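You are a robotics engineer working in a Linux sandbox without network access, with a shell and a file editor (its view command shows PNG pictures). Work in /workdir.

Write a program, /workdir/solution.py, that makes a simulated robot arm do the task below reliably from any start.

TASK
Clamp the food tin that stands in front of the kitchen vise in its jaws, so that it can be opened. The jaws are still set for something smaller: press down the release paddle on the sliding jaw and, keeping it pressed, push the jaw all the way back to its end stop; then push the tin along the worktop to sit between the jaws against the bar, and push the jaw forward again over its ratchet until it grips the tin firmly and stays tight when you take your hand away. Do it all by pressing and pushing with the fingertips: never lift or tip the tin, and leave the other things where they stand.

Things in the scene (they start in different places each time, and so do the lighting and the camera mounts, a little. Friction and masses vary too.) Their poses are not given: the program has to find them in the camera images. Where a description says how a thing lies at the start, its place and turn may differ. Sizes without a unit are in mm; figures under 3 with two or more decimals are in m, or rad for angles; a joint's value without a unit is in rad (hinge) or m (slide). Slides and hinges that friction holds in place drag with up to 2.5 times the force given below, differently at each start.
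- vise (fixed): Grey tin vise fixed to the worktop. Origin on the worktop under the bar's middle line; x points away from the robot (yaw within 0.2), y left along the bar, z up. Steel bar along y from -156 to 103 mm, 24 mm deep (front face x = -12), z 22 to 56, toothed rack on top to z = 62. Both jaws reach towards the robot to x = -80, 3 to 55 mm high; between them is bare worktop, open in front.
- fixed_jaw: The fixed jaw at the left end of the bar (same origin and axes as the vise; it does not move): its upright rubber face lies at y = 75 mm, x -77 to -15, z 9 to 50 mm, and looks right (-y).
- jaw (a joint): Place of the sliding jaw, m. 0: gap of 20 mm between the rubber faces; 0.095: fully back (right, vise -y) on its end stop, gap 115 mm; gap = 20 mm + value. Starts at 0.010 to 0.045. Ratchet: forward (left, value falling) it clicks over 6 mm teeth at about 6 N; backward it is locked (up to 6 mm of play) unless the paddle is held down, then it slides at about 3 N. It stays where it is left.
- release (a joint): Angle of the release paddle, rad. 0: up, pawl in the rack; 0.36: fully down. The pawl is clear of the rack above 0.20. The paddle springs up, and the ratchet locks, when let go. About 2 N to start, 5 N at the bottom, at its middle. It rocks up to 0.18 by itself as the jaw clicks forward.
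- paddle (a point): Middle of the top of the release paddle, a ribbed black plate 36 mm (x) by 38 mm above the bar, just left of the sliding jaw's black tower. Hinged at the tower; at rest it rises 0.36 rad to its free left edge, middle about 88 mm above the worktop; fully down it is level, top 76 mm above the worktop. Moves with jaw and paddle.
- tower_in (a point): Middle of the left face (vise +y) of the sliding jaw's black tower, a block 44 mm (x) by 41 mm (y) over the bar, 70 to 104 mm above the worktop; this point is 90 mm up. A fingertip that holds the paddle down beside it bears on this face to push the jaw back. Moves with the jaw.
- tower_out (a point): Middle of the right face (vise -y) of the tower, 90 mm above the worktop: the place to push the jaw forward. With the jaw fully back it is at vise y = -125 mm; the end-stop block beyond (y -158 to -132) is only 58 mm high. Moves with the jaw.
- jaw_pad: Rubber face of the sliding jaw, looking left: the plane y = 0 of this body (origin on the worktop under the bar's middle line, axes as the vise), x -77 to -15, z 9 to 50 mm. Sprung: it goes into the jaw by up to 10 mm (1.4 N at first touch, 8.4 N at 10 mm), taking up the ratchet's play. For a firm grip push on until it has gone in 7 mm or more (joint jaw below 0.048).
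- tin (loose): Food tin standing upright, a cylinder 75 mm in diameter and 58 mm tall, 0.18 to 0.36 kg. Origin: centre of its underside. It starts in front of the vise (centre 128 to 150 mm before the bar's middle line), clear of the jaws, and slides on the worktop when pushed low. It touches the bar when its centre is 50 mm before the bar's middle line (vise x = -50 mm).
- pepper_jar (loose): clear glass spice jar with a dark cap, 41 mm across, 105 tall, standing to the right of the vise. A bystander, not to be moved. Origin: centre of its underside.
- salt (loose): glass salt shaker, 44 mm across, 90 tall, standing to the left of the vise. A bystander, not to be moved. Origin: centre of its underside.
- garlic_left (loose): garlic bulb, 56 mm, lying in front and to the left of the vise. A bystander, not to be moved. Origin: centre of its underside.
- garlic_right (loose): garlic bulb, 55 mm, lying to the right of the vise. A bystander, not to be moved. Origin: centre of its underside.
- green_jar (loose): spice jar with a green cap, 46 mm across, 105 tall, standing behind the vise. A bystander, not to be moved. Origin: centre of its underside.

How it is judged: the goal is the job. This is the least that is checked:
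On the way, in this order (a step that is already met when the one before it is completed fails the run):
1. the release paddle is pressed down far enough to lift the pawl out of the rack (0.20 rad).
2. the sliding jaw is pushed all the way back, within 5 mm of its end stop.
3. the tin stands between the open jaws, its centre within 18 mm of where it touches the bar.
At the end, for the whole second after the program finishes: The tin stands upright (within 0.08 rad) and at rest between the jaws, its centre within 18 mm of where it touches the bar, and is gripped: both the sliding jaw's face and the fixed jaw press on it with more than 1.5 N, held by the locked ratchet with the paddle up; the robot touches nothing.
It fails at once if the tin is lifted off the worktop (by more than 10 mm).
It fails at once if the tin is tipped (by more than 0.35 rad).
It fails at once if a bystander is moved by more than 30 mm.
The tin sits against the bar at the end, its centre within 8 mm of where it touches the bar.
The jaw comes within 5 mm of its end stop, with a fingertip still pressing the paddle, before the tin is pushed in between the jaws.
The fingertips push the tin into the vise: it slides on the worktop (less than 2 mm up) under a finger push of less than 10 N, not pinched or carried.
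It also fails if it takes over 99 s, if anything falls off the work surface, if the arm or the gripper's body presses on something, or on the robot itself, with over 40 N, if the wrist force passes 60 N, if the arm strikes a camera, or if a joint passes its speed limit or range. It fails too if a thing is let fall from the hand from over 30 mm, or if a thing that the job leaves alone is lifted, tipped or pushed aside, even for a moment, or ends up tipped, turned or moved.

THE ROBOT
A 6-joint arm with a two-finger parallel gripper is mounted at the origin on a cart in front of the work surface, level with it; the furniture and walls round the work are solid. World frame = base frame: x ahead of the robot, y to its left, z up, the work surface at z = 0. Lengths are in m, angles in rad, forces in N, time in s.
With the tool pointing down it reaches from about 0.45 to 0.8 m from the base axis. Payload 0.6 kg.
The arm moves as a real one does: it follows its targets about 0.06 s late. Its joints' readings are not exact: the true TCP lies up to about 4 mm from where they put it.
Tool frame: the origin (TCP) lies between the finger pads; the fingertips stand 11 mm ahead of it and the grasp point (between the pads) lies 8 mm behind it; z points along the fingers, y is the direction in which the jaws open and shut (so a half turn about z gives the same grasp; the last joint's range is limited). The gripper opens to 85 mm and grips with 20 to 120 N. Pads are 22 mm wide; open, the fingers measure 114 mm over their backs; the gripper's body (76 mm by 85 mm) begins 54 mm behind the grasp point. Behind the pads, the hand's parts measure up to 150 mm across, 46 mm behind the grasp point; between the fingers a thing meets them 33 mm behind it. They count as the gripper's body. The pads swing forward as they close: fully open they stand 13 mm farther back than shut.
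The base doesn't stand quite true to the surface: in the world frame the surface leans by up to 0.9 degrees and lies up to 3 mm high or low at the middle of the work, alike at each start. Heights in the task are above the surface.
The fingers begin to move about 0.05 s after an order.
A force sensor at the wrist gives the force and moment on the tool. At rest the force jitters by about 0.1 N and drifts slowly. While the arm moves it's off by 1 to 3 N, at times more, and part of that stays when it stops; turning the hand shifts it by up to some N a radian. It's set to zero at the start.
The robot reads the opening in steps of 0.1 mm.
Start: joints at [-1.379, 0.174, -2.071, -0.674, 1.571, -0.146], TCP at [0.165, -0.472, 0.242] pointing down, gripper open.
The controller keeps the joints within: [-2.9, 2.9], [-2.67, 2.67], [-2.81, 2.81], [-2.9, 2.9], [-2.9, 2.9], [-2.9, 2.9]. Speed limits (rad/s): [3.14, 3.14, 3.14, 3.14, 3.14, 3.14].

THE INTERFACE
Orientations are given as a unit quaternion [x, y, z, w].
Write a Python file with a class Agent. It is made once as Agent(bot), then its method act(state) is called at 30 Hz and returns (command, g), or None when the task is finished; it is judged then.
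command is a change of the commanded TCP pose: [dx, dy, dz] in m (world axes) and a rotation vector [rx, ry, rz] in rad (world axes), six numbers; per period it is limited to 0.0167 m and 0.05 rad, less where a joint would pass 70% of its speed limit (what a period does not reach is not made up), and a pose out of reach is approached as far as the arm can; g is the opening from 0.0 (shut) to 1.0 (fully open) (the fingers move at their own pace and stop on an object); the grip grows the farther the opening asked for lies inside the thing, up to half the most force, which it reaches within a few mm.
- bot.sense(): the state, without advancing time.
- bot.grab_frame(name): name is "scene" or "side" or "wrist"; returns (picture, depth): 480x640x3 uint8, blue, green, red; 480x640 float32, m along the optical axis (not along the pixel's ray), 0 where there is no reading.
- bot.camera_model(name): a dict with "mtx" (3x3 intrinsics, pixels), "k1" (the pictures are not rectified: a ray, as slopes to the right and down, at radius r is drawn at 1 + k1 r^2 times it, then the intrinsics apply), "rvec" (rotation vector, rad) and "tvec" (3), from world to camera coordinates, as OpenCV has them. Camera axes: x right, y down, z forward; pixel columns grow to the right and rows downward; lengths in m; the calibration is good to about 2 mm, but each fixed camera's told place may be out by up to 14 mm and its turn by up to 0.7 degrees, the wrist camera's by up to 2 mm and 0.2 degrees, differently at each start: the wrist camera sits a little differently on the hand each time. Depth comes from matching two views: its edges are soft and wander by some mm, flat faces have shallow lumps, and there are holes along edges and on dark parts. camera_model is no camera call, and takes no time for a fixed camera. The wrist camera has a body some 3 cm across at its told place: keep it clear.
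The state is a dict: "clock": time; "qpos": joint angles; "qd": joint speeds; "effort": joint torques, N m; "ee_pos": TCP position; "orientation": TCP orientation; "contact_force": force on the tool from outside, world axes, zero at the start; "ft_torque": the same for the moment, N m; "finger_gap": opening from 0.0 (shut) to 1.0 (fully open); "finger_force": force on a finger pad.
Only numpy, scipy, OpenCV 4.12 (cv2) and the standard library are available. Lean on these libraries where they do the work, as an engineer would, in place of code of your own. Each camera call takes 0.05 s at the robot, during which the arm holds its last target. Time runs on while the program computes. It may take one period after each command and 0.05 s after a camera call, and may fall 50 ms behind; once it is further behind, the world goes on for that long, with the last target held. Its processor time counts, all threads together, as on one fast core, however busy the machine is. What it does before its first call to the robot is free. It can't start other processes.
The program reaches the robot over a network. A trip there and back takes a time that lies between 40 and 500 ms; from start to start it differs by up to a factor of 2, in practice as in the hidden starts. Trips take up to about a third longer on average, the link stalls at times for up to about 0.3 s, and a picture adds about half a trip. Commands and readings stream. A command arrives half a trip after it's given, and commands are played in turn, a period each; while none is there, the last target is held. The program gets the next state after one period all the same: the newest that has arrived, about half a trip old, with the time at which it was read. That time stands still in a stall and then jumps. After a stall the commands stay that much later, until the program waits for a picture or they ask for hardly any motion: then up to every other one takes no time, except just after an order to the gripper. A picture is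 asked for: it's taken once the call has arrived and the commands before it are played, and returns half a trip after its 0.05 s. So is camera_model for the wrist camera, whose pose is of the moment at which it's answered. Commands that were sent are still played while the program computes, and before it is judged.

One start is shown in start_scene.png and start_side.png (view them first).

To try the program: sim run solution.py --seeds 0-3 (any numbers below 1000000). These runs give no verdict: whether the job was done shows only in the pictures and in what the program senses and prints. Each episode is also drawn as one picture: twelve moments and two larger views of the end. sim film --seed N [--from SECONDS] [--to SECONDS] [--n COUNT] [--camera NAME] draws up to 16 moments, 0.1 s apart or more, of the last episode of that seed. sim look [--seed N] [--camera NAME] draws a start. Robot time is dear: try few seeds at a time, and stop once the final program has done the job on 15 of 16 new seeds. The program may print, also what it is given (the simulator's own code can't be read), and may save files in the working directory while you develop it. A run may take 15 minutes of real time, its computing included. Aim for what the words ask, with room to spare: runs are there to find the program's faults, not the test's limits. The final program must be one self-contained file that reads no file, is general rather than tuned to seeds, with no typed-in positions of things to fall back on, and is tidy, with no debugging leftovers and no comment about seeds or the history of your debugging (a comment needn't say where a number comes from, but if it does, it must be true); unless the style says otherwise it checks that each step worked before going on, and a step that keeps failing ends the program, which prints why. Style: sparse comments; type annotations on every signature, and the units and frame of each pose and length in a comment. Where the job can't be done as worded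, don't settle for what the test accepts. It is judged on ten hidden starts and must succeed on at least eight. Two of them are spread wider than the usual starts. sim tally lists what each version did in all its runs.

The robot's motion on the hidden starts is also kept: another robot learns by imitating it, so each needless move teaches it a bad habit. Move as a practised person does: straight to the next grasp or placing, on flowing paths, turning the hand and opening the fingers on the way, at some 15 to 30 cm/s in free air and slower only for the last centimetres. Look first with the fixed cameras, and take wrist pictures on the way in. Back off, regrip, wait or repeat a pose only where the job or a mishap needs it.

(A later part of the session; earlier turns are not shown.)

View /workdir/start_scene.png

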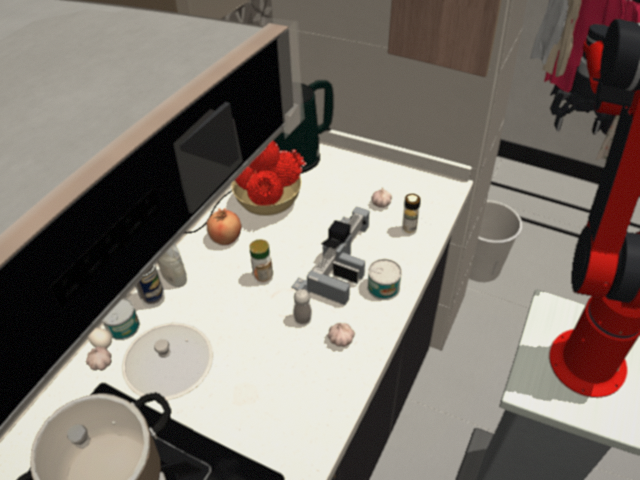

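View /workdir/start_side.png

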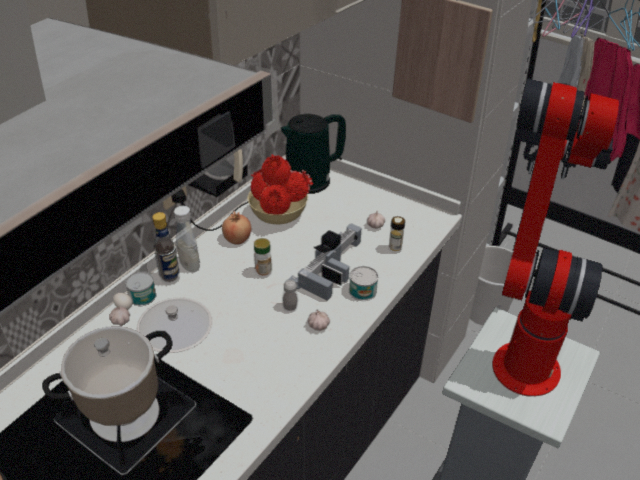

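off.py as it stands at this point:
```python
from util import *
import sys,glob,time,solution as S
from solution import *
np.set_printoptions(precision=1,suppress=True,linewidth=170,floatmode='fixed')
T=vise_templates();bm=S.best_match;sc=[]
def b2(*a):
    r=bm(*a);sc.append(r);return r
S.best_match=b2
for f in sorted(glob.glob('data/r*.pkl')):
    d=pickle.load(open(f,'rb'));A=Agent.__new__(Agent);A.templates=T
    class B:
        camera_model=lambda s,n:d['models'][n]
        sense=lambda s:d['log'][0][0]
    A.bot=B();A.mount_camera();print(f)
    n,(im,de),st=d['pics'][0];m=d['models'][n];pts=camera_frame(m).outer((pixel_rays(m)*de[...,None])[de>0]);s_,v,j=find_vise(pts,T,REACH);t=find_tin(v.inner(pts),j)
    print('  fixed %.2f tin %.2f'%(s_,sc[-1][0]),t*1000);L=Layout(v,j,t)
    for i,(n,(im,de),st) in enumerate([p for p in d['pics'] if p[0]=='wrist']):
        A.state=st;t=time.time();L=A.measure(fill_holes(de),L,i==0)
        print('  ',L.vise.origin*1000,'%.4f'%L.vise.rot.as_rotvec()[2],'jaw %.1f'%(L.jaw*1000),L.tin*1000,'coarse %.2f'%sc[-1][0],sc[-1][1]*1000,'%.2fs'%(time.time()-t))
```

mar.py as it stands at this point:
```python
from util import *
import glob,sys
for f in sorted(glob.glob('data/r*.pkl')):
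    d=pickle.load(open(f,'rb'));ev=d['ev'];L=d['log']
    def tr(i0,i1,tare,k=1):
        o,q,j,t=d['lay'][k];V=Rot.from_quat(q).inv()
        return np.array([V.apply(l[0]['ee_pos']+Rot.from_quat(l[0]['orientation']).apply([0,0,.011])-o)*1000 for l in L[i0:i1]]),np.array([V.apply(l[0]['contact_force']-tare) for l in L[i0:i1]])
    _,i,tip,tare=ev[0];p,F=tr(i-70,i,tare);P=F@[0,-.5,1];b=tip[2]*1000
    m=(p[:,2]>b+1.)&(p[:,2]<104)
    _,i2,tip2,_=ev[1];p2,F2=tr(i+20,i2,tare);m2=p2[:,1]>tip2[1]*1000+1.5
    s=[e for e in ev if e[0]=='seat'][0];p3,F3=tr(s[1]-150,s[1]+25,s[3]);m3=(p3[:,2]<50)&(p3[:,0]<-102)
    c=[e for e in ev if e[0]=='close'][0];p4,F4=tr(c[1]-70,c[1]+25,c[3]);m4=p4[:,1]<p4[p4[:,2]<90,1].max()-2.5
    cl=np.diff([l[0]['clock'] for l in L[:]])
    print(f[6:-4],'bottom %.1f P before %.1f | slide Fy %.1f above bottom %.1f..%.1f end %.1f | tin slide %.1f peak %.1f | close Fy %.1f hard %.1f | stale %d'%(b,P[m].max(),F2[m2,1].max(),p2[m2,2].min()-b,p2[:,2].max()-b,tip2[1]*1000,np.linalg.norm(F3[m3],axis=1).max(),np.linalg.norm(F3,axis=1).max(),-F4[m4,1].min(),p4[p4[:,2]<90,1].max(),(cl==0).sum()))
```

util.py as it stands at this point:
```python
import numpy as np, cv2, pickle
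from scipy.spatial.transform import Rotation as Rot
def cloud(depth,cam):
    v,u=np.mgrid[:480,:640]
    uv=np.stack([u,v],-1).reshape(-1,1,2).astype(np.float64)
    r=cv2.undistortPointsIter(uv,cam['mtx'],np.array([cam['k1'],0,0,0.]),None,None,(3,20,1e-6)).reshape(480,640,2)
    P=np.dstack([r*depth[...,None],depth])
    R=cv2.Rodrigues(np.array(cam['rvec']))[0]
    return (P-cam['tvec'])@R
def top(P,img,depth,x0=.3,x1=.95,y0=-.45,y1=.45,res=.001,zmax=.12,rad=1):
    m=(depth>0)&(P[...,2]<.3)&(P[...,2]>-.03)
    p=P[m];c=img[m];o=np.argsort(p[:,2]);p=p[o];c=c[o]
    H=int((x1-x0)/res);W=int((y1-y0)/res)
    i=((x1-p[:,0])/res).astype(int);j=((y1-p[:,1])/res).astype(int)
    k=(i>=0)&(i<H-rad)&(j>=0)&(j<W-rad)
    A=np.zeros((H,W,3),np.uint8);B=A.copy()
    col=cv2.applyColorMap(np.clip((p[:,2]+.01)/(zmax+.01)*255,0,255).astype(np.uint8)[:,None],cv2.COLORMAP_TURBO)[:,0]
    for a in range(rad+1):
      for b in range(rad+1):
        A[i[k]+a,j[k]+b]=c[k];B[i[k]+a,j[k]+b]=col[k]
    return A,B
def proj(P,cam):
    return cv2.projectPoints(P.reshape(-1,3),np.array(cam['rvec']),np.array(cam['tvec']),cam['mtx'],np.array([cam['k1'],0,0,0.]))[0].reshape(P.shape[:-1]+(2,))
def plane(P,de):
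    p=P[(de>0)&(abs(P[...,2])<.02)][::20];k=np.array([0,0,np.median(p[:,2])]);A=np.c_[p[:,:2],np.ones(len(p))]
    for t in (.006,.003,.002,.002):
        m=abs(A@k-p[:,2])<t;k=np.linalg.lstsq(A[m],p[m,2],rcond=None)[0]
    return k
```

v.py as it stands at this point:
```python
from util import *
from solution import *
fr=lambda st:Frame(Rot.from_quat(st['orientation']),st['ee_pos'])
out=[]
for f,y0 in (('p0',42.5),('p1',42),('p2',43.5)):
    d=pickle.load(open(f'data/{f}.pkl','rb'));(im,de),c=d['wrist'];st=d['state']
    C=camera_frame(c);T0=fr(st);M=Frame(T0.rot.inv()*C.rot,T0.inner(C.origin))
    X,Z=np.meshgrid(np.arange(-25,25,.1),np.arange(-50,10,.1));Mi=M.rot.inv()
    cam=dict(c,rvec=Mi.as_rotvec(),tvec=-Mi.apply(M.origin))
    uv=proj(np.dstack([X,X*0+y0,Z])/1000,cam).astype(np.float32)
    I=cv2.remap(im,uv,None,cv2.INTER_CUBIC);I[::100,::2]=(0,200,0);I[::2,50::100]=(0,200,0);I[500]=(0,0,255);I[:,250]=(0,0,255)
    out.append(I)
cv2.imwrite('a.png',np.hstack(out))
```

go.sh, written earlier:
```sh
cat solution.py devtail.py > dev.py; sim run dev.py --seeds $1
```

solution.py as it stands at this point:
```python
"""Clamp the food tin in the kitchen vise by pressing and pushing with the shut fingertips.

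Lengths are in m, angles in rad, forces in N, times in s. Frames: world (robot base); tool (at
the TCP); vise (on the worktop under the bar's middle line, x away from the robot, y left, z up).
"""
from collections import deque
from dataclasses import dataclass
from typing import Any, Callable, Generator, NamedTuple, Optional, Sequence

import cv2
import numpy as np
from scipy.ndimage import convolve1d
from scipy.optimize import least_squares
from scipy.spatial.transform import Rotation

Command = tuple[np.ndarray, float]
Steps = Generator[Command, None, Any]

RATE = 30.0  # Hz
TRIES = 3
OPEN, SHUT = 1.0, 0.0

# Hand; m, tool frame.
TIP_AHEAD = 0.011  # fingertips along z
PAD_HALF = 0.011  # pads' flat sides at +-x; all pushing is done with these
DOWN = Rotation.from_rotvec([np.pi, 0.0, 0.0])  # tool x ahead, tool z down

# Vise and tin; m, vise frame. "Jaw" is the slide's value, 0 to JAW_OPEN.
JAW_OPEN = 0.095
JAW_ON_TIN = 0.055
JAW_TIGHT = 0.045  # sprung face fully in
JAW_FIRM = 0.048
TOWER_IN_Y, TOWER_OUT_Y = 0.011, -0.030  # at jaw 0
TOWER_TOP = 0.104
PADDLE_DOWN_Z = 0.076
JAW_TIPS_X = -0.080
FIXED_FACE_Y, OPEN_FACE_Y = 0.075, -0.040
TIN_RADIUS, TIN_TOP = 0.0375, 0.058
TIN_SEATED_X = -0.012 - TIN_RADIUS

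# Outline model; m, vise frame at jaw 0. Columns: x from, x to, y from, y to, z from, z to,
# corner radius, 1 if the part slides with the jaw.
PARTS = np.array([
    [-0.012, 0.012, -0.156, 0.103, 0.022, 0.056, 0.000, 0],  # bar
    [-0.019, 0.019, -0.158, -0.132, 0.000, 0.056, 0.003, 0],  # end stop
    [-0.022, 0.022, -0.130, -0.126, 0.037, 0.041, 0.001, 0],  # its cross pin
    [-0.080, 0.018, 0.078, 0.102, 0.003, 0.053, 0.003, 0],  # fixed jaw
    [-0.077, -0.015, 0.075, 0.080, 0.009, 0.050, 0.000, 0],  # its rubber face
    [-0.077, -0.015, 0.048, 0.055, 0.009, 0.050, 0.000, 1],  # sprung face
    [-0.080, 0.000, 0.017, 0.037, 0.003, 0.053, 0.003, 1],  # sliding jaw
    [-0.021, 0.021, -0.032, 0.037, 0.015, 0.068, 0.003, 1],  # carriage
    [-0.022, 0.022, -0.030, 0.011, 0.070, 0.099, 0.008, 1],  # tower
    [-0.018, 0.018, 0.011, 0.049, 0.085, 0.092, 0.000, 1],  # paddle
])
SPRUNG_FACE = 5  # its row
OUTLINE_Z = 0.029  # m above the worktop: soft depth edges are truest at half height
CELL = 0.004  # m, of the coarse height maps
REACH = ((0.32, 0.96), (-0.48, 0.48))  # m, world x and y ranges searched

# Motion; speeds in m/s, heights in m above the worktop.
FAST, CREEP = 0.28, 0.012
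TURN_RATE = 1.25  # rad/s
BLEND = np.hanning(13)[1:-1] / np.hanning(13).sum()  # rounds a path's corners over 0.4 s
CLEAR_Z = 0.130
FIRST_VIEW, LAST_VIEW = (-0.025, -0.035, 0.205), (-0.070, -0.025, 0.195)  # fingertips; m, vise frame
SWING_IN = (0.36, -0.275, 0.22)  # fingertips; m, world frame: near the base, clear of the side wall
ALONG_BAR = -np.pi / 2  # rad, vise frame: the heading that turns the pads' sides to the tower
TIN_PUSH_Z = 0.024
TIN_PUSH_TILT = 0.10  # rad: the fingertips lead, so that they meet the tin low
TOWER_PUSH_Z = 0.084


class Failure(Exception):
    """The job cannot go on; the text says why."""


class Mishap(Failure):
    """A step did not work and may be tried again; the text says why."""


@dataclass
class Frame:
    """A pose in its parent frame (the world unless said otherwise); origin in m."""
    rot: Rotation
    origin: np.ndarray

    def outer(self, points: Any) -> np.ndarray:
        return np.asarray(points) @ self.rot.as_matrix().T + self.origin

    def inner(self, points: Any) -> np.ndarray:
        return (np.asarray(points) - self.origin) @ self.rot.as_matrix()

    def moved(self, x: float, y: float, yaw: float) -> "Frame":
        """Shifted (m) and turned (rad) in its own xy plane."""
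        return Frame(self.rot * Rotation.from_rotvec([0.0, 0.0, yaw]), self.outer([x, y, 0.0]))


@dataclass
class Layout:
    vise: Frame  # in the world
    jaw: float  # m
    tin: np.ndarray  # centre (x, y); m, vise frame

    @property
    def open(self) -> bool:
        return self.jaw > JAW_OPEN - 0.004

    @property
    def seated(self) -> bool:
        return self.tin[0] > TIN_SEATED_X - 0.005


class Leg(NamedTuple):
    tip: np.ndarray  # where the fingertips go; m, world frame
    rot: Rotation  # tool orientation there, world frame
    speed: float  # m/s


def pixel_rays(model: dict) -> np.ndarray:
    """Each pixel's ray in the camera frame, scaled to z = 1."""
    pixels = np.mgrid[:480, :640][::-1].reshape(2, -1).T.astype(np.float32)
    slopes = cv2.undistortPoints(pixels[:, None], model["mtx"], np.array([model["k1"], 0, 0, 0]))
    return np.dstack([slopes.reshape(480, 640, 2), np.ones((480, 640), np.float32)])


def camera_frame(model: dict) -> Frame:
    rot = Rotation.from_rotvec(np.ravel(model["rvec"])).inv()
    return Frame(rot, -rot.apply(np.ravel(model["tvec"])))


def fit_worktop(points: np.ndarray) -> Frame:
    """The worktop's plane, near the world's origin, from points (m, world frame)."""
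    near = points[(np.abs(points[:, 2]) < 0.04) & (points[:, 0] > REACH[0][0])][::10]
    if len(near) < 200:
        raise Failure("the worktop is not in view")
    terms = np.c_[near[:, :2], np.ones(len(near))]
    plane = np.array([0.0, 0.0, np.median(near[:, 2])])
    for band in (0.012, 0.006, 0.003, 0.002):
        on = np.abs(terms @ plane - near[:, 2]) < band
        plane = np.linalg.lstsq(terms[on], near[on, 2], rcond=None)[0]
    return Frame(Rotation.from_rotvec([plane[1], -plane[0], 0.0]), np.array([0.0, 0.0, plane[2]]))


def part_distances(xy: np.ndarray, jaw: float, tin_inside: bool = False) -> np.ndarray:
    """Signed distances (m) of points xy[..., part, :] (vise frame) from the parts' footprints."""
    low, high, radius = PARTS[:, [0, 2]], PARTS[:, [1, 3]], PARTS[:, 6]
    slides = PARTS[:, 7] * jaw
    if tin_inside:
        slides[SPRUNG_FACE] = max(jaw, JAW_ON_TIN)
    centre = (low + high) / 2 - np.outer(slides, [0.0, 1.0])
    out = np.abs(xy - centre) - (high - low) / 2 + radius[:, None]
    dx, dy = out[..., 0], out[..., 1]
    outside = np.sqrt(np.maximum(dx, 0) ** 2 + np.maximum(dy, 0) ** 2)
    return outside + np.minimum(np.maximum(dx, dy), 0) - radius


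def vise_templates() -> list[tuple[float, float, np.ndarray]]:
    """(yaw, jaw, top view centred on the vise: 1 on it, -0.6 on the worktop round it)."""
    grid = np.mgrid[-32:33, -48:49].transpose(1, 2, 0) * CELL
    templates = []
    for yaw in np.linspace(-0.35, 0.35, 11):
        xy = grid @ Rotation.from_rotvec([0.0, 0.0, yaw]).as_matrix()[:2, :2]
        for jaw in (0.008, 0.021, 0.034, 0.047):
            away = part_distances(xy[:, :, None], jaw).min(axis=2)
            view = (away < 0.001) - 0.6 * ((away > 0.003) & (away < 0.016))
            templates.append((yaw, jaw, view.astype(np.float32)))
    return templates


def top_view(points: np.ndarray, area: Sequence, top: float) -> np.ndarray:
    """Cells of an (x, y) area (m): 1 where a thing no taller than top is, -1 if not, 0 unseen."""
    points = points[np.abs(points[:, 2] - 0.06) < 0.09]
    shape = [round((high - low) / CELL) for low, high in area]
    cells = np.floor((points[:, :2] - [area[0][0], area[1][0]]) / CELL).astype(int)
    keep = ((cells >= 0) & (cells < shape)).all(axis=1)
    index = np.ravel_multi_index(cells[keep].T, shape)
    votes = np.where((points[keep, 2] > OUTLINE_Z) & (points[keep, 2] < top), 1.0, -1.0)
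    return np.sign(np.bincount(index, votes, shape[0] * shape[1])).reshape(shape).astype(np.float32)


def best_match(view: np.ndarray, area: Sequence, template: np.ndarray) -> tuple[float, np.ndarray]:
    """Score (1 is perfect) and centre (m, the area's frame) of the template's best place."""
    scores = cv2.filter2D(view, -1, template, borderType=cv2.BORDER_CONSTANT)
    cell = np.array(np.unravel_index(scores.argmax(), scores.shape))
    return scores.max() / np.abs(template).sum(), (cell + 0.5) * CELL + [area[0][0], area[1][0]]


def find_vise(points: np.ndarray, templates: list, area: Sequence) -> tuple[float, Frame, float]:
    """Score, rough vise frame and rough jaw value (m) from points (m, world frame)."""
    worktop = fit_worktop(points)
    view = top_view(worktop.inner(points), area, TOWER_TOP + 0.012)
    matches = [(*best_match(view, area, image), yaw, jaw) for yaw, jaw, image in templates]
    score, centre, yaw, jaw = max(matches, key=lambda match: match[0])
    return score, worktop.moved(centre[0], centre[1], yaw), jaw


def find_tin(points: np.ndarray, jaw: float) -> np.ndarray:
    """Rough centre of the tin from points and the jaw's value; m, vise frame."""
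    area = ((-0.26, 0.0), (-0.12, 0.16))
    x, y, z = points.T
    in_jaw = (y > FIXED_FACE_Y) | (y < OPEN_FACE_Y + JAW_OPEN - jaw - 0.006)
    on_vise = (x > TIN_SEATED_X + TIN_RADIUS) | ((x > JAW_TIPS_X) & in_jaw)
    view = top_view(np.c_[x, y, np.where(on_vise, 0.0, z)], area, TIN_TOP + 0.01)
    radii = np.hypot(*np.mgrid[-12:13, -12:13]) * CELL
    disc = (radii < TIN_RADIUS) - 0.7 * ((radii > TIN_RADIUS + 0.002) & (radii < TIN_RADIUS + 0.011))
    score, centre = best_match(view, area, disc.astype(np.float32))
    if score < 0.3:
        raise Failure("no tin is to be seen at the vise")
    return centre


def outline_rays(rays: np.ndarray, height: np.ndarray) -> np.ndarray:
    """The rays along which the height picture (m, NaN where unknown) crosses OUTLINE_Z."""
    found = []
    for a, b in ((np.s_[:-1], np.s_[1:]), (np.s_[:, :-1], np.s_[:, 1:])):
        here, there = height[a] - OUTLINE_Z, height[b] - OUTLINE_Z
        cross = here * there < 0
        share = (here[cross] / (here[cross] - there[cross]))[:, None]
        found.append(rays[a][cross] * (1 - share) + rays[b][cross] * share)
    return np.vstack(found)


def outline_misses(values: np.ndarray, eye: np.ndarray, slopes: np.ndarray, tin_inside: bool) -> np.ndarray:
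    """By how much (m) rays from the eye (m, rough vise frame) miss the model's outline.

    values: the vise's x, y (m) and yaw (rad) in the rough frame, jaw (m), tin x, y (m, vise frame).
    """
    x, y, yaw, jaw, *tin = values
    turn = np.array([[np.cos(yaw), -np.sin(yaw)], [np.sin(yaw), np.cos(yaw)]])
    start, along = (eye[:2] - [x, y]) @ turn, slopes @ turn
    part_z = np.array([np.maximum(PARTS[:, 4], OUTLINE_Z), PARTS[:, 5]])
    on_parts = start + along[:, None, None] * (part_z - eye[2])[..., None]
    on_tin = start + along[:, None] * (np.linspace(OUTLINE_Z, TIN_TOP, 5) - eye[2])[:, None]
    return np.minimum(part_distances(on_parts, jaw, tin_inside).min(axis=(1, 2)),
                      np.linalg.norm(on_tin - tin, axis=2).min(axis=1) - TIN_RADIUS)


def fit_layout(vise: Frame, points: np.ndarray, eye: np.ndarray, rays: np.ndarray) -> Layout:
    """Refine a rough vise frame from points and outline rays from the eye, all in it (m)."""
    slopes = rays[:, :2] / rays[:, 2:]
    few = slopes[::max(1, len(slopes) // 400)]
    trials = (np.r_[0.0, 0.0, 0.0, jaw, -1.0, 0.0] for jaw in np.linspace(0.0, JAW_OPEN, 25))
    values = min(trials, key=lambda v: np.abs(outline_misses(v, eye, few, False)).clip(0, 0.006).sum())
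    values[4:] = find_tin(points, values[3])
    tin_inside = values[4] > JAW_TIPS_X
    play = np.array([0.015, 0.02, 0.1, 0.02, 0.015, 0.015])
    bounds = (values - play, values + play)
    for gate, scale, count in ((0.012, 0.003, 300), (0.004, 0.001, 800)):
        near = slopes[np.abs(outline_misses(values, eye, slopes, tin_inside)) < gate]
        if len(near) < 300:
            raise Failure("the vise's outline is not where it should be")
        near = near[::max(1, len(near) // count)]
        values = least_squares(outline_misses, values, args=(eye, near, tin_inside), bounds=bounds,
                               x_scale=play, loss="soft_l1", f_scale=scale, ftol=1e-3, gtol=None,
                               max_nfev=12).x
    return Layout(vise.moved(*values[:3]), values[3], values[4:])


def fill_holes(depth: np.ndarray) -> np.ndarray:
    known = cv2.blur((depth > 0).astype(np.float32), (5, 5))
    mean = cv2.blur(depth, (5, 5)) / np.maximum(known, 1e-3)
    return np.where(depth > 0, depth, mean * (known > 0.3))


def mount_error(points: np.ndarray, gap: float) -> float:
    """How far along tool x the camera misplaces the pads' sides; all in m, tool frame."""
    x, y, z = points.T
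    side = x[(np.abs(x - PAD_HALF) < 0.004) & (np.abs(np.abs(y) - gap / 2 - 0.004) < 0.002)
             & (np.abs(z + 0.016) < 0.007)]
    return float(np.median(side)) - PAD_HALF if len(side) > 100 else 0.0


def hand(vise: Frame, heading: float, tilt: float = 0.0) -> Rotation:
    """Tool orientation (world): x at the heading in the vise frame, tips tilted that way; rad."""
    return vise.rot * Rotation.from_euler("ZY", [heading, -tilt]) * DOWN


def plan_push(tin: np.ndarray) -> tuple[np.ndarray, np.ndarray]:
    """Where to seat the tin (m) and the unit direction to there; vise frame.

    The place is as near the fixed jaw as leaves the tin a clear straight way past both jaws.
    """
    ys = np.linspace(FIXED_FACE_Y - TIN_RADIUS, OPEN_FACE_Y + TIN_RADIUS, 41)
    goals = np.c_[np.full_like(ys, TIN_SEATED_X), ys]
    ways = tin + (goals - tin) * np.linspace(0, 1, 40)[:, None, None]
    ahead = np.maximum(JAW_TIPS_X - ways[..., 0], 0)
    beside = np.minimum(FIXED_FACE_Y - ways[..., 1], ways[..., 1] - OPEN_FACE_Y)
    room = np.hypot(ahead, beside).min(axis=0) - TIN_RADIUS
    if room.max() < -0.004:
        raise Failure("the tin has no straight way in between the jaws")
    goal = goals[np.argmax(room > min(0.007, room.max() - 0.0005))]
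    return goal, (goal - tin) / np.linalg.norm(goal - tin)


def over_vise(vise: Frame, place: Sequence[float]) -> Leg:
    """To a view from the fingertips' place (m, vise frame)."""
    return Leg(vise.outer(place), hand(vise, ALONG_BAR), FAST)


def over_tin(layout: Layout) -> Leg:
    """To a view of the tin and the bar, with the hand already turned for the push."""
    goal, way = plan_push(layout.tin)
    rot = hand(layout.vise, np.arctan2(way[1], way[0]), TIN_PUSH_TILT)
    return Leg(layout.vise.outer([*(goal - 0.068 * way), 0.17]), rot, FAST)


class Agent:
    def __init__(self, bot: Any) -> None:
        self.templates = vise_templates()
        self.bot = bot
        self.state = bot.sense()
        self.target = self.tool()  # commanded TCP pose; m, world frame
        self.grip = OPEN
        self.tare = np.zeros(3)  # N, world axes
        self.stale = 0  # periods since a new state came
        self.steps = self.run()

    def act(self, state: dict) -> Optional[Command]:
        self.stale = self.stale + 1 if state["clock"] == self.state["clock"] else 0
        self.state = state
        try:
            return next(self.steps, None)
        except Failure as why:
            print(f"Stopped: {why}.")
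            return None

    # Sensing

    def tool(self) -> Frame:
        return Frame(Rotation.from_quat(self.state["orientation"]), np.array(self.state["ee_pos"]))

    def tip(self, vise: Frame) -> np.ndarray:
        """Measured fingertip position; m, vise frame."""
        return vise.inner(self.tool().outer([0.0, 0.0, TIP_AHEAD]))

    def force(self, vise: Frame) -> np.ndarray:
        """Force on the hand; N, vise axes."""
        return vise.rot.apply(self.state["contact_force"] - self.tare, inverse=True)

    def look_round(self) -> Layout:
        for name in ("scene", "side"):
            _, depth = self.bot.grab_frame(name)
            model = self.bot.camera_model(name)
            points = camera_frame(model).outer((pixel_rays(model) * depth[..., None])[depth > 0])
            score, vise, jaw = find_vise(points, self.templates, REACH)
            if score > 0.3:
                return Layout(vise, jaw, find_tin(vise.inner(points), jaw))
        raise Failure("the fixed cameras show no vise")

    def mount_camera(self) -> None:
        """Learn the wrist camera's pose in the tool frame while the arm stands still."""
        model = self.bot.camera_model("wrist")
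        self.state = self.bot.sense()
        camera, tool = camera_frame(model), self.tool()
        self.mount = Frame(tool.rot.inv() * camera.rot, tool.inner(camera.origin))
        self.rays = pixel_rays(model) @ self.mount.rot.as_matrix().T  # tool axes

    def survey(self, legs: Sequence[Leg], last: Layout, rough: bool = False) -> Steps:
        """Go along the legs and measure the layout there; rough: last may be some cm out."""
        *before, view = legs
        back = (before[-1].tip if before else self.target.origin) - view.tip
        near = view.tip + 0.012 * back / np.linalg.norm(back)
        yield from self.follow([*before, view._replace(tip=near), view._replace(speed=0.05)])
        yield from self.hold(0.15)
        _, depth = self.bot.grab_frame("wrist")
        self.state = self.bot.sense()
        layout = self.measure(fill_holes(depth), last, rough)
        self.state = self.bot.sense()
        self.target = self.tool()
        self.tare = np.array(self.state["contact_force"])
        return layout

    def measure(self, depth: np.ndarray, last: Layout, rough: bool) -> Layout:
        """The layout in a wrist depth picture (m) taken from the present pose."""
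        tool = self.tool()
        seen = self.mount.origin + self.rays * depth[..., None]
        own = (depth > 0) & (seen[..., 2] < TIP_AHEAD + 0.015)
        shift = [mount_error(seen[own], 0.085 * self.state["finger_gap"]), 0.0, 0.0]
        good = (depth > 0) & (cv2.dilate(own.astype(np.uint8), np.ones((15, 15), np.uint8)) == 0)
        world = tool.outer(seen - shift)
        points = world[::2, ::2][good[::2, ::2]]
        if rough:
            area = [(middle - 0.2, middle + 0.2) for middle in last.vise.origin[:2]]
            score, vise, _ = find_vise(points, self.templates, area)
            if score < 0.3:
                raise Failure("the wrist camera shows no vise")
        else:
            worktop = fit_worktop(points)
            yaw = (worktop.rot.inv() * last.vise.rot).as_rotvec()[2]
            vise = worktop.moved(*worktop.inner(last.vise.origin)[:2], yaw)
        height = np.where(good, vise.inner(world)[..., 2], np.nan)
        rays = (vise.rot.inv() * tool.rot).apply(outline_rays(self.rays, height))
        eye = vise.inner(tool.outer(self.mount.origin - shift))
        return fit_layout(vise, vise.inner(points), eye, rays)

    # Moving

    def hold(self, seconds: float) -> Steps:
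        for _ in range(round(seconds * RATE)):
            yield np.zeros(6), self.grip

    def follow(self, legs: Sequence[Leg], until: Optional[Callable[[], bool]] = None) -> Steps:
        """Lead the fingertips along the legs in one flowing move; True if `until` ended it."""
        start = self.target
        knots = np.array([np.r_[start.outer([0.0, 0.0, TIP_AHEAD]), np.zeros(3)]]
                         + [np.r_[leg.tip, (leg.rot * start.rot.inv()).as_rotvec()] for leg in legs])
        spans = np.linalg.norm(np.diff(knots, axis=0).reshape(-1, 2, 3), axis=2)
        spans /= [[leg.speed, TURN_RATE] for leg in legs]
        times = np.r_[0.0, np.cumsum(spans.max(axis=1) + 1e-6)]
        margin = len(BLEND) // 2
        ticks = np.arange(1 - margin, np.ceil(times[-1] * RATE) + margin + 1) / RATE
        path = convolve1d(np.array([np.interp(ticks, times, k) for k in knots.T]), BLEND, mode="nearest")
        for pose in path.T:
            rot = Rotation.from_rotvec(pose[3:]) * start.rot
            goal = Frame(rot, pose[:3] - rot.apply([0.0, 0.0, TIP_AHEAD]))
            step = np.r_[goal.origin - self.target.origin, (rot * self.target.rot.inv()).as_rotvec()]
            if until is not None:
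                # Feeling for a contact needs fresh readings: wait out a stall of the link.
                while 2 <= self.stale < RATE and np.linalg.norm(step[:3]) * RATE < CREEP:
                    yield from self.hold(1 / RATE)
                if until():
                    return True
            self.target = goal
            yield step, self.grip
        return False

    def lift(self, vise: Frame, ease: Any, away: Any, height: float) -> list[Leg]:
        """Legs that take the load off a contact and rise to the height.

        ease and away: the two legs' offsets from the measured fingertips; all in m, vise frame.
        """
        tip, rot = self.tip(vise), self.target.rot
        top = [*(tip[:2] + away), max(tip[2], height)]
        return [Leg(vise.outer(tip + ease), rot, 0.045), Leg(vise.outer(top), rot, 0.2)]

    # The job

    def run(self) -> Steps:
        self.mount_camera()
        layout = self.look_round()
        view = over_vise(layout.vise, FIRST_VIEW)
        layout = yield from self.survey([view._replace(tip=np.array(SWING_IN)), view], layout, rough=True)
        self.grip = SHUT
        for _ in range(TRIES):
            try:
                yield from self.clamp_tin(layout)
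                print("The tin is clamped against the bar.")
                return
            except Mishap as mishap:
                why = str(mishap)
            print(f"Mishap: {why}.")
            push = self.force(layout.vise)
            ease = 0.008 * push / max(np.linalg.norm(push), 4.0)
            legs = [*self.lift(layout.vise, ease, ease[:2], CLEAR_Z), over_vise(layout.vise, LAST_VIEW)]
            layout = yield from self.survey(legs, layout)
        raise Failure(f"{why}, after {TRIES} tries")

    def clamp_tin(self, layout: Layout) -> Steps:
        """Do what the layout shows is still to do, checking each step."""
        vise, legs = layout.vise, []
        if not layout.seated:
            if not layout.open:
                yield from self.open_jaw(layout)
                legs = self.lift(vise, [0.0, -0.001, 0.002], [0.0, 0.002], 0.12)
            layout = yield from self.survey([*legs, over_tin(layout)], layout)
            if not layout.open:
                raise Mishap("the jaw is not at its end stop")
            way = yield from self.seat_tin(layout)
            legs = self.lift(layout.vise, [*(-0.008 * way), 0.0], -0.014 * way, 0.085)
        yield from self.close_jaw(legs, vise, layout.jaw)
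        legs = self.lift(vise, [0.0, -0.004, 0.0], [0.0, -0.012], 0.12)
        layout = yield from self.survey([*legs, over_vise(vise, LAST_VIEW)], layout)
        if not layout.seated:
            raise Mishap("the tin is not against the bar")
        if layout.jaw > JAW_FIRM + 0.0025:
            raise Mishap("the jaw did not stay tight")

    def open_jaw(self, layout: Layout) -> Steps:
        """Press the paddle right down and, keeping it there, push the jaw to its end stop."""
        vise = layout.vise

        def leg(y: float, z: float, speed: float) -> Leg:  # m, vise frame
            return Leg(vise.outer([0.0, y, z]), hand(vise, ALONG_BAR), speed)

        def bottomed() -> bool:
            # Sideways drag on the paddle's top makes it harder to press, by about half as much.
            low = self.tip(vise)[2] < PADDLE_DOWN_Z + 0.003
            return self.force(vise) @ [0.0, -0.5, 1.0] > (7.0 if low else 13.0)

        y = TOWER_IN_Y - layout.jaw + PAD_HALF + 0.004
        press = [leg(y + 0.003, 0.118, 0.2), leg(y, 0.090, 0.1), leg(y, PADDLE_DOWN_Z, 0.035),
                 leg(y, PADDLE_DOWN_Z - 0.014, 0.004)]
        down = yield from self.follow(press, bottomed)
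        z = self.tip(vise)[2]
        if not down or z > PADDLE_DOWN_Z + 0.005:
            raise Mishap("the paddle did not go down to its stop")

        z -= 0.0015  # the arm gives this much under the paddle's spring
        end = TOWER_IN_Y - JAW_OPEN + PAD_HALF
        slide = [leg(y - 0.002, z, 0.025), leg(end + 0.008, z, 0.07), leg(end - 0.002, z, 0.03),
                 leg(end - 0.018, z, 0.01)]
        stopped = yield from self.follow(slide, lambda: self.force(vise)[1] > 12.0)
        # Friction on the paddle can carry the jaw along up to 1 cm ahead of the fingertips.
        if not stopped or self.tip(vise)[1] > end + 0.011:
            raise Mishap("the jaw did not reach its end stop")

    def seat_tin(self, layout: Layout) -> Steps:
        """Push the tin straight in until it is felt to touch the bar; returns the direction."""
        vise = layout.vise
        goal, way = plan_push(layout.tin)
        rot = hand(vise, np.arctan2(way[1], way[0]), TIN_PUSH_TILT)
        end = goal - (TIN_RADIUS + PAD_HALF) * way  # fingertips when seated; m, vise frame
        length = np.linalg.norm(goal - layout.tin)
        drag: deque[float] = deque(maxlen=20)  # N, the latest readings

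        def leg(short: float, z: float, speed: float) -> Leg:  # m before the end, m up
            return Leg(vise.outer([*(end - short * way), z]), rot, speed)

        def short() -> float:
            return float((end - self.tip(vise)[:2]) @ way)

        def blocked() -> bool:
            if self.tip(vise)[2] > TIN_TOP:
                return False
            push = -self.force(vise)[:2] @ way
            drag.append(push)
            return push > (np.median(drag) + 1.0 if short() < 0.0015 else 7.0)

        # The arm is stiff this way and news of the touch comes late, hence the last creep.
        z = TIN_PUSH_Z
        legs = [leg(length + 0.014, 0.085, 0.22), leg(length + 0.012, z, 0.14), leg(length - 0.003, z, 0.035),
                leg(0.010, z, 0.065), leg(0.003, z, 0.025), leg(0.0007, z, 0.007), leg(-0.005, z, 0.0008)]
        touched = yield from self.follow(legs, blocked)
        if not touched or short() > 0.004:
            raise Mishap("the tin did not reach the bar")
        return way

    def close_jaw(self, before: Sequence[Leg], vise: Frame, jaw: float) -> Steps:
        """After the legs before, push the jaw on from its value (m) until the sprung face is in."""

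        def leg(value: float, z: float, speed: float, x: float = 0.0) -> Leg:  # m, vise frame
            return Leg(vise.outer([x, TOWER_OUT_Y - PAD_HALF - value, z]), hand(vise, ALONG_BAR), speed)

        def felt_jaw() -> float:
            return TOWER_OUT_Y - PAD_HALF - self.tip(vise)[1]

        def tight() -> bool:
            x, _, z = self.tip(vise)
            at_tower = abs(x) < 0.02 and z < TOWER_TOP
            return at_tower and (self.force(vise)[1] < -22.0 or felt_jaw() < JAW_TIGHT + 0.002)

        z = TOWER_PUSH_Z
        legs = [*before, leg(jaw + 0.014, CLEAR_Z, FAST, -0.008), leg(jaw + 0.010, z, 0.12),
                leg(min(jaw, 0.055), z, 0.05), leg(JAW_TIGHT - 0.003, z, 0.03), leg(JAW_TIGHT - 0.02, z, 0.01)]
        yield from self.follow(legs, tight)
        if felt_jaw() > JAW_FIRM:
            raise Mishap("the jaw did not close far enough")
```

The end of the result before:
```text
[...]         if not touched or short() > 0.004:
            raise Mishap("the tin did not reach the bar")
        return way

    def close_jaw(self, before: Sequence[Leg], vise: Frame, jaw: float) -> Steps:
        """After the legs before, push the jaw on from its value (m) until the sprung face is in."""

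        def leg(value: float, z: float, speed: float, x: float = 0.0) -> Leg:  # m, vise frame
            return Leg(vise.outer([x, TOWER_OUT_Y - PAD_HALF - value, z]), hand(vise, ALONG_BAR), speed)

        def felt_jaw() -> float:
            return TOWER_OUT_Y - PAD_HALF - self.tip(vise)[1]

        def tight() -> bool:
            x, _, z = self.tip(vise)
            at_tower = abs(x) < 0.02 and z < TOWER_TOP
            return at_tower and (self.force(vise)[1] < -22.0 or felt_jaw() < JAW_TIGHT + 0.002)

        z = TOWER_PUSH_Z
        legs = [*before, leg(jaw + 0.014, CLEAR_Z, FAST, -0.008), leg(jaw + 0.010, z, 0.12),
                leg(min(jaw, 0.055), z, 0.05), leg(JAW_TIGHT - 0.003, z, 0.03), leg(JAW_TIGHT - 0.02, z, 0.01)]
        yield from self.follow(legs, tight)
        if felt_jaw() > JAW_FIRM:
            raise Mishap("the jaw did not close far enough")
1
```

```bash
cd /workdir; python3 - <<'E'
s=open('solution.py').read()
def rep(a,b):
    global s
    assert a in s,a
    s=s.replace(a,b)
rep('''def fit_layout(vise: Frame, points: np.ndarray, eye: np.ndarray, rays: np.ndarray) -> Layout:
    """Refine a rough vise frame from points and outline rays from the eye, all in it (m)."""
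''','''def fit_layout(vise: Frame, points: np.ndarray, eye: np.ndarray, rays: np.ndarray,
               tin: Optional[np.ndarray]) -> Layout:
    """Refine a rough vise frame from points and outline rays from the eye, all in it (m).

    tin: its rough centre (m, vise frame), or None to search for it.
    """
''')
rep("    trials = (np.r_","    # The jaw is searched first, with the tin put out of the way.\n    trials = (np.r_")
rep("values[4:] = find_tin(points, values[3])","values[4:] = find_tin(points, values[3]) if tin is None else tin")
rep("vise.inner(points), eye, rays)","vise.inner(points), eye, rays, last.tin if rough else None)")
rep('''        raise Failure("no tin is to be seen at the vise")
    return centre
''','''        raise Failure("no tin is to be seen at the vise")
    return centre
''')
rep('''        for name in ("scene", "side"):
''','''        """The rough layout from a fixed camera."""
        for name in ("scene", "side"):
''')
rep('''                return Layout(vise, jaw, find_tin(vise.inner(points), jaw))
''','''                # The worktop's height and lean are known better than these cameras' mounts.
                level = Frame(Rotation.identity(), np.zeros(3)).moved(*vise.origin[:2], vise.rot.as_rotvec()[2])
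                return Layout(level, jaw, find_tin(vise.inner(points), jaw))
'''.replace("level = Frame(Rotation.identity(), np.zeros(3)).moved(*vise.origin[:2], vise.rot.as_rotvec()[2])","level = Frame(Rotation.from_rotvec(vise.rot.as_rotvec() * [0, 0, 1]), vise.origin * [1, 1, 0])"))
rep("""                leg(min(jaw, 0.055), z, 0.05), leg(JAW_TIGHT - 0.003, z, 0.03), leg(JAW_TIGHT - 0.02, z, 0.01)]
""","""                leg(min(jaw, JAW_ON_TIN), z, 0.05), leg(JAW_TIGHT - 0.003, z, 0.03),
                leg(JAW_TIGHT - 0.02, z, 0.01)]
""")
rep("        z = TOWER_PUSH_Z\n","        # The arm is soft along the bar, so its target has to run on past the jaw's place.\n        z = TOWER_PUSH_Z\n")
rep("PAD_HALF = 0.011  # pads' flat sides at +-x; all pushing is done with these\n","PAD_HALF = 0.011  # pads' flat sides at +-x; all pushing is done with these\nFULL_GAP = 0.085\n")
rep("0.085 * self.state","FULL_GAP * self.state")
rep("def camera_frame(model: dict) -> Frame:\n",'def camera_frame(model: dict) -> Frame:\n    """The camera\'s pose; m, world frame."""\n')
rep("    def tool(self) -> Frame:\n",'    def tool(self) -> Frame:\n        """Measured TCP pose; m, world frame."""\n')
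rep("def fill_holes(depth: np.ndarray) -> np.ndarray:\n",'def fill_holes(depth: np.ndarray) -> np.ndarray:\n    """Close the small holes of a depth picture (m, along the optical axis)."""\n')
rep('''    def outer(self, points: Any) -> np.ndarray:
''','''    def outer(self, points: Any) -> np.ndarray:
        """Points (m) from this frame to its parent."""
''')
rep('''    def inner(self, points: Any) -> np.ndarray:
''','''    def inner(self, points: Any) -> np.ndarray:
        """Points (m) from the parent to this frame."""
''')
rep("        self.mount = Frame(tool.rot.inv() * camera.rot, tool.inner(camera.origin))\n","        self.mount = Frame(tool.rot.inv() * camera.rot, tool.inner(camera.origin))  # m, tool frame\n")
rep("self.rays * depth[..., None]\n","self.rays * depth[..., None]  # m, tool frame\n")
rep("        self.target = self.tool()\n        self.tare","        self.target = self.tool()  # at rest the arm stands on its target\n        self.tare")
rep("def felt_jaw() -> float:","def felt_jaw() -> float:  # m")
rep("def short() -> float:","def short() -> float:  # m still to go")
rep("# m before the end, m up","# m before the end and up, vise frame")
rep('"""(yaw, jaw, top view','"""(yaw in rad, jaw in m, top view')
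rep("    play = np.array([0.015, 0.02, 0.1, 0.02, 0.015, 0.015])\n","    play = np.array([0.015, 0.02, 0.1, 0.02, 0.015, 0.015])  # how far each value may move\n")
open('solution.py','w').write(s)
E
awk 'length>110' solution.py; OMP_NUM_THREADS=1 python3 off.py | grep -v "^data" | head -12; mkdir -p old; mv data/r*.pkl old; sh go.sh 7-11 | grep -v "mount err"; python3 mar.py
```

```text
  fixed 0.51 tin 0.73 [-130.0   46.0]
   [624.0 -91.5   1.7] -0.2041 jaw 35.7 [-132.3   43.7] coarse 0.20 [608.0 -52.0] 0.13s
   [622.7 -92.2   0.4] -0.2013 jaw 95.9 [-132.5   44.0] coarse 0.69 [-134.0   42.0] 0.07s
   [622.7 -92.3   1.5] -0.2003 jaw 47.6 [-49.6  38.9] coarse 0.72 [-50.0  38.0] 0.07s
  fixed 0.51 tin 0.76 [-138.0   14.0]
   [682.7  42.1  -3.3] -0.1159 jaw 29.6 [-136.9    8.1] coarse 0.23 [676.0  84.0] 0.13s
   [682.9  39.9  -3.9] -0.1163 jaw 96.4 [-136.3    7.5] coarse 0.67 [-138.0    6.0] 0.07s
   [681.6  40.5  -3.9] -0.1122 jaw 47.1 [-49.4  39.3] coarse 0.75 [-50.0  38.0] 0.08s
   [682.0  40.6  -3.7] -0.1111 jaw 47.3 [-49.2  39.2] coarse 0.75 [-46.0  38.0] 0.07s
   [681.9  41.4  -3.8] -0.1121 jaw 52.3 [-49.5  38.1] coarse 0.72 [-46.0  34.0] 0.07s
   [681.8  40.2  -3.6] -0.1117 jaw 46.9 [-49.2  39.9] coarse 0.71 [-46.0  38.0] 0.09s
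  fixed 0.57 tin 0.75 [-150.0    6.0]
seed 7: ran (26.04 s, 0.53 s of it while the program computed)
  peaks (forces smoothed over 0.04 s; joint_speed as a share of its limit): {'wrist_N': 28.78, 'joint_speed': 0.36}
  printed:
    fixed t=0.1 [630.  -2.  -0.] [-0.    0.   -0.07] jaw 8.0 tin [-134.   30.]
    wrist t=4.0 [643.4  -5.5   1.6] [-0.0052 -0.004  -0.0837] jaw 12.4 tin [-130.1   28.1]
        open True t=7.1 [ 1.  14.8 71.9] [-2.5  5.4 10.7] 
        open True t=9.0 [  1.1 -68.8  72.3] [-8.3 12.7 19.6] 
    wrist t=11.9 [642.   -6.5   0.4] [-0.0082 -0.0013 -0.0885] jaw 95.0 tin [-130.4   27.8]
        seat True t=18.0 [-96.7  28.6  24.2] [-2.3  0.   1.1] goal y 29.5 short -1.34
        close True t=22.5 [  0.3 -87.9  84.5] [  5.1 -18.   -5.7] 
    wrist t=24.7 [642.6  -6.8   1.1] [-0.0055 -0.0033 -0.085 ] jaw 47.5 tin [-48.8  38.9]
    The tin is clamped against the bar.
        peak open 19.1    peak open 29.2    peak seat 4.5    peak close 22.3 key 52897
seed 8: ran (26.55 s, 0.47 s of it while the program computed)
  peaks (forces smoothed over 0.04 s; joint_speed as a share of its limit): {'wrist_N': 21.99, 'joint_speed': 0.37}
  printed:
    fixed t=0.1 [650.  78.  -0.] [-0.   -0.    0.07] jaw 34.0 tin [-150.   30.]
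    wrist t=4.5 [635.1  89.2  -0.9] [-0.0067 -0.0011  0.0401] jaw 36.8 tin [-148.3   24.7]
        open True t=7.5 [ 1.5 -9.2 73.3] [-2.3  4.8 10. ] 
        open True t=9.2 [  2.  -68.3  73.9] [-3.4 12.8 12.8] 
    wrist t=12.3 [634.1  87.4  -1.5] [-0.009  -0.0018  0.0378] jaw 95.3 tin [-148.1   24.3]
        seat True t=18.2 [-97.3  27.2  24. ] [-2.2 -0.1  1.3] goal y 29.5 short -0.68
        close True t=22.9 [ -0.2 -87.7  84. ] [  0.1 -17.5  -3.3] 
    wrist t=25.1 [634.2  87.6  -1.3] [-0.0067 -0.0007  0.0436] jaw 47.7 tin [-48.9  39.1]
    The tin is clamped against the bar.
        peak open 20.2    peak open 18.4    peak seat 5.7    peak close 22.0 key 54454
seed 9: ran (25.92 s, 0.48 s of it while the program computed)
  peaks (forces smoothed over 0.04 s; joint_speed as a share of its limit): {'wrist_N': 21.07, 'joint_speed': 0.36}
  printed:
    fixed t=0.1 [674.  66.  -0.] [-0. -0.  0.] jaw 21.0 tin [-142.   30.]
    wrist t=4.3 [677.7  56.1  -0.4] [-0.0093 -0.0031  0.0295] jaw 18.8 tin [-137.8   36.4]
        open True t=7.5 [ 2.   9.1 73.2] [-3.3  4.4 10.1] 
        open True t=10.0 [  2.1 -73.5  74.4] [-2.6 12.1 10.8] 
    wrist t=12.8 [678.2  54.4  -0.9] [-0.0081 -0.0041  0.0307] jaw 95.2 tin [-137.4   36.6]
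        seat True t=18.0 [-97.3  32.2  24. ] [-2.2  0.1  0.7] goal y 26.5 short -0.35
        close True t=22.4 [  0.1 -87.6  84.7] [  2.8 -15.5  -3.1] 
    wrist t=24.5 [676.5  55.5  -0.9] [-0.0096 -0.0021  0.0346] jaw 48.1 tin [-49.3  39.3]
    The tin is clamped against the bar.
        peak open 18.3    peak open 21.3    peak seat 4.6    peak close 18.3 key 52492
seed 10: ran (24.9 s, 0.51 s of it while the program computed)
  peaks (forces smoothed over 0.04 s; joint_speed as a share of its limit): {'wrist_N': 22.36, 'joint_speed': 0.38}
  printed:
    fixed t=0.1 [606.  78.  -0.] [-0.   -0.   -0.07] jaw 21.0 tin [-134.   30.]
    wrist t=4.2 [609.4  71.   -3.3] [-0.0074 -0.0052 -0.0604] jaw 18.4 tin [-134.8   32.6]
        open True t=6.6 [ 1.6  9.9 75.8] [-4.1  5.2 10.4] 
        open True t=8.5 [  2.1 -67.7  76.3] [-3.1 12.2 12.2] 
    wrist t=11.3 [607.3  71.4  -4.1] [-0.0056 -0.002  -0.0609] jaw 96.3 tin [-134.5   32.4]
        seat True t=16.9 [-97.3  30.9  23.8] [-1.9  0.1  0.7] goal y 28.5 short -0.65
        close True t=21.3 [ -0.8 -88.   83.5] [  0.1 -17.9  -4.1] 
    wrist t=23.5 [608.7  70.6  -3.4] [-0.0071 -0.0048 -0.0588] jaw 49.2 tin [-49.6  37.5]
    The tin is clamped against the bar.
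        peak open 21.8    peak open 20.0    peak seat 3.9    peak close 22.3 key 53508
seed 11: ran (25.37 s, 0.47 s of it while the program computed)
  peaks (forces smoothed over 0.04 s; joint_speed as a share of its limit): {'wrist_N': 22.36, 'joint_speed': 0.38}
  printed:
    fixed t=0.1 [614. -62.  -0.] [-0.    0.   -0.21] jaw 47.0 tin [-150.   42.]
    wrist t=4.0 [617.9 -55.9  -0.3] [-0.0064 -0.0028 -0.1982] jaw 41.6 tin [-147.9   45.6]
        open True t=6.7 [  1.7 -13.7  74.6] [-3.4  5.1  9.9] 
        open True t=8.2 [  2.  -67.5  74.9] [-4.6 12.3 13. ] 
    wrist t=11.0 [617.  -58.1  -1.3] [-0.0096 -0.0024 -0.2014] jaw 95.6 tin [-147.1   44.8]
        seat True t=17.3 [-95.7  32.6  23.9] [-2.3  0.4  2.2] goal y 21.5 short -0.96
        close True t=21.7 [ -0.1 -88.   83.9] [  1.4 -17.4  -3.9] 
    wrist t=23.9 [616.  -57.4  -1. ] [-0.0063 -0.0016 -0.1937] jaw 47.1 tin [-48.6  39.8]
    The tin is clamped against the bar.
        peak open 21.1    peak open 20.5    peak seat 6.0    peak close 22.2 key 52379
seed 7 drawn, picture: /workdir/pics/film_19_7.png
seed 8 drawn, picture: /workdir/pics/film_19_8.png
seed 9 drawn, picture: /workdir/pics/film_19_9.png
seed 10 drawn, picture: /workdir/pics/film_19_10.png
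seed 11 drawn, picture: /workdir/pics/film_19_11.png
5 run
52379 bottom 74.6 P before 3.8 | slide Fy 6.1 above bottom 0.1..0.4 end -67.5 | tin slide 2.4 peak 6.0 | close Fy 17.0 hard -87.2 | stale 0
52492 bottom 73.2 P before 5.1 | slide Fy 8.1 above bottom 0.6..1.2 end -73.5 | tin slide 2.5 peak 4.6 | close Fy 16.0 hard -86.7 | stale 1
52897 bottom 71.9 P before 5.1 | slide Fy 6.5 above bottom -0.1..0.5 end -68.8 | tin slide 1.9 peak 4.5 | close Fy 16.4 hard -87.1 | stale 1
53508 bottom 75.8 P before 4.2 | slide Fy 6.4 above bottom 0.0..0.5 end -67.7 | tin slide 2.3 peak 3.9 | close Fy 16.2 hard -87.6 | stale 10
54454 bottom 73.3 P before 6.9 | slide Fy 6.2 above bottom 0.1..0.5 end -68.3 | tin slide 2.3 peak 5.7 | close Fy 15.5 hard -87.1 | stale 17
```

```bash
cd /workdir; python3 - <<'E'
s=open('solution.py').read()
def rep(a,b):
    global s
    assert a in s,a
    s=s.replace(a,b)
rep('''        return self.tin[0] > TIN_SEATED_X - 0.005
''','''        return self.tin[0] > TIN_SEATED_X - 0.005

    @property
    def squeeze(self) -> float:
        """How far the tin holds the sprung face in; m."""
        return OPEN_FACE_Y + JAW_OPEN - self.jaw - (self.tin[1] - TIN_RADIUS)
''')
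rep("        if layout.jaw > JAW_FIRM + 0.0025:\n","        if layout.squeeze < 0.0035:  # firm is 7 mm; one ratchet tooth looser is 1 mm\n")
open('solution.py','w').write(s)
E
cat > v.py <<'E'
from util import *
import glob
from solution import *
T=vise_templates()
for f in sorted(glob.glob('data/r*.pkl')+glob.glob('old/r*.pkl')):
    d=pickle.load(open(f,'rb'));n,(im,de),st=d['pics'][0];m=d['models'][n];pts=camera_frame(m).outer((pixel_rays(m)*de[...,None])[de>0])
    s,v,j=find_vise(pts,T,REACH);q=v.inner(pts);k=~((abs(q[:,0]+.02)<.07)&(abs(q[:,1]+.025)<.14))
    print('%.2f/%.2f'%(s,find_vise(pts[k],T,REACH)[0]),end=' ')
print()
for x in (-.122,-.128,-.15):
    o=[]
    for y in np.arange(-.05,.09,.01):
        try: g,w=plan_push(np.array([x,y]));o.append('%d:%d/%d'%(round(y*1000),round(g[1]*1000),np.degrees(np.arctan2(w[1],w[0]))))
        except Failure: o.append('%d:X'%round(y*1000))
    print(x,*o)
E
python3 v.py
```

```text
0.52/0.19 0.58/0.25 0.54/0.26 0.57/0.23 0.61/0.16 0.51/0.29 0.51/0.19 0.57/0.17 0.60/0.21 0.55/0.20 0.53/0.21 0.50/0.16 
-0.122 -50:X -40:X -30:38/42 -20:34/36 -10:30/28 0:30/22 10:30/15 20:30/7 30:30/0 40:20/-15 50:6/-30 60:1/-38 70:X 80:X 90:X
-0.128 -50:X -40:38/44 -30:36/40 -20:32/33 -10:30/26 0:30/20 10:30/13 20:30/6 30:30/0 40:22/-12 50:8/-27 60:3/-35 70:-1/-41 80:X 90:X
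-0.15 -50:36/40 -40:34/36 -30:30/31 -20:30/26 -10:30/21 0:30/16 10:30/10 20:30/5 30:30/0 40:26/-8 50:18/-17 60:9/-26 70:4/-33 80:1/-37 90:-2/-42
```

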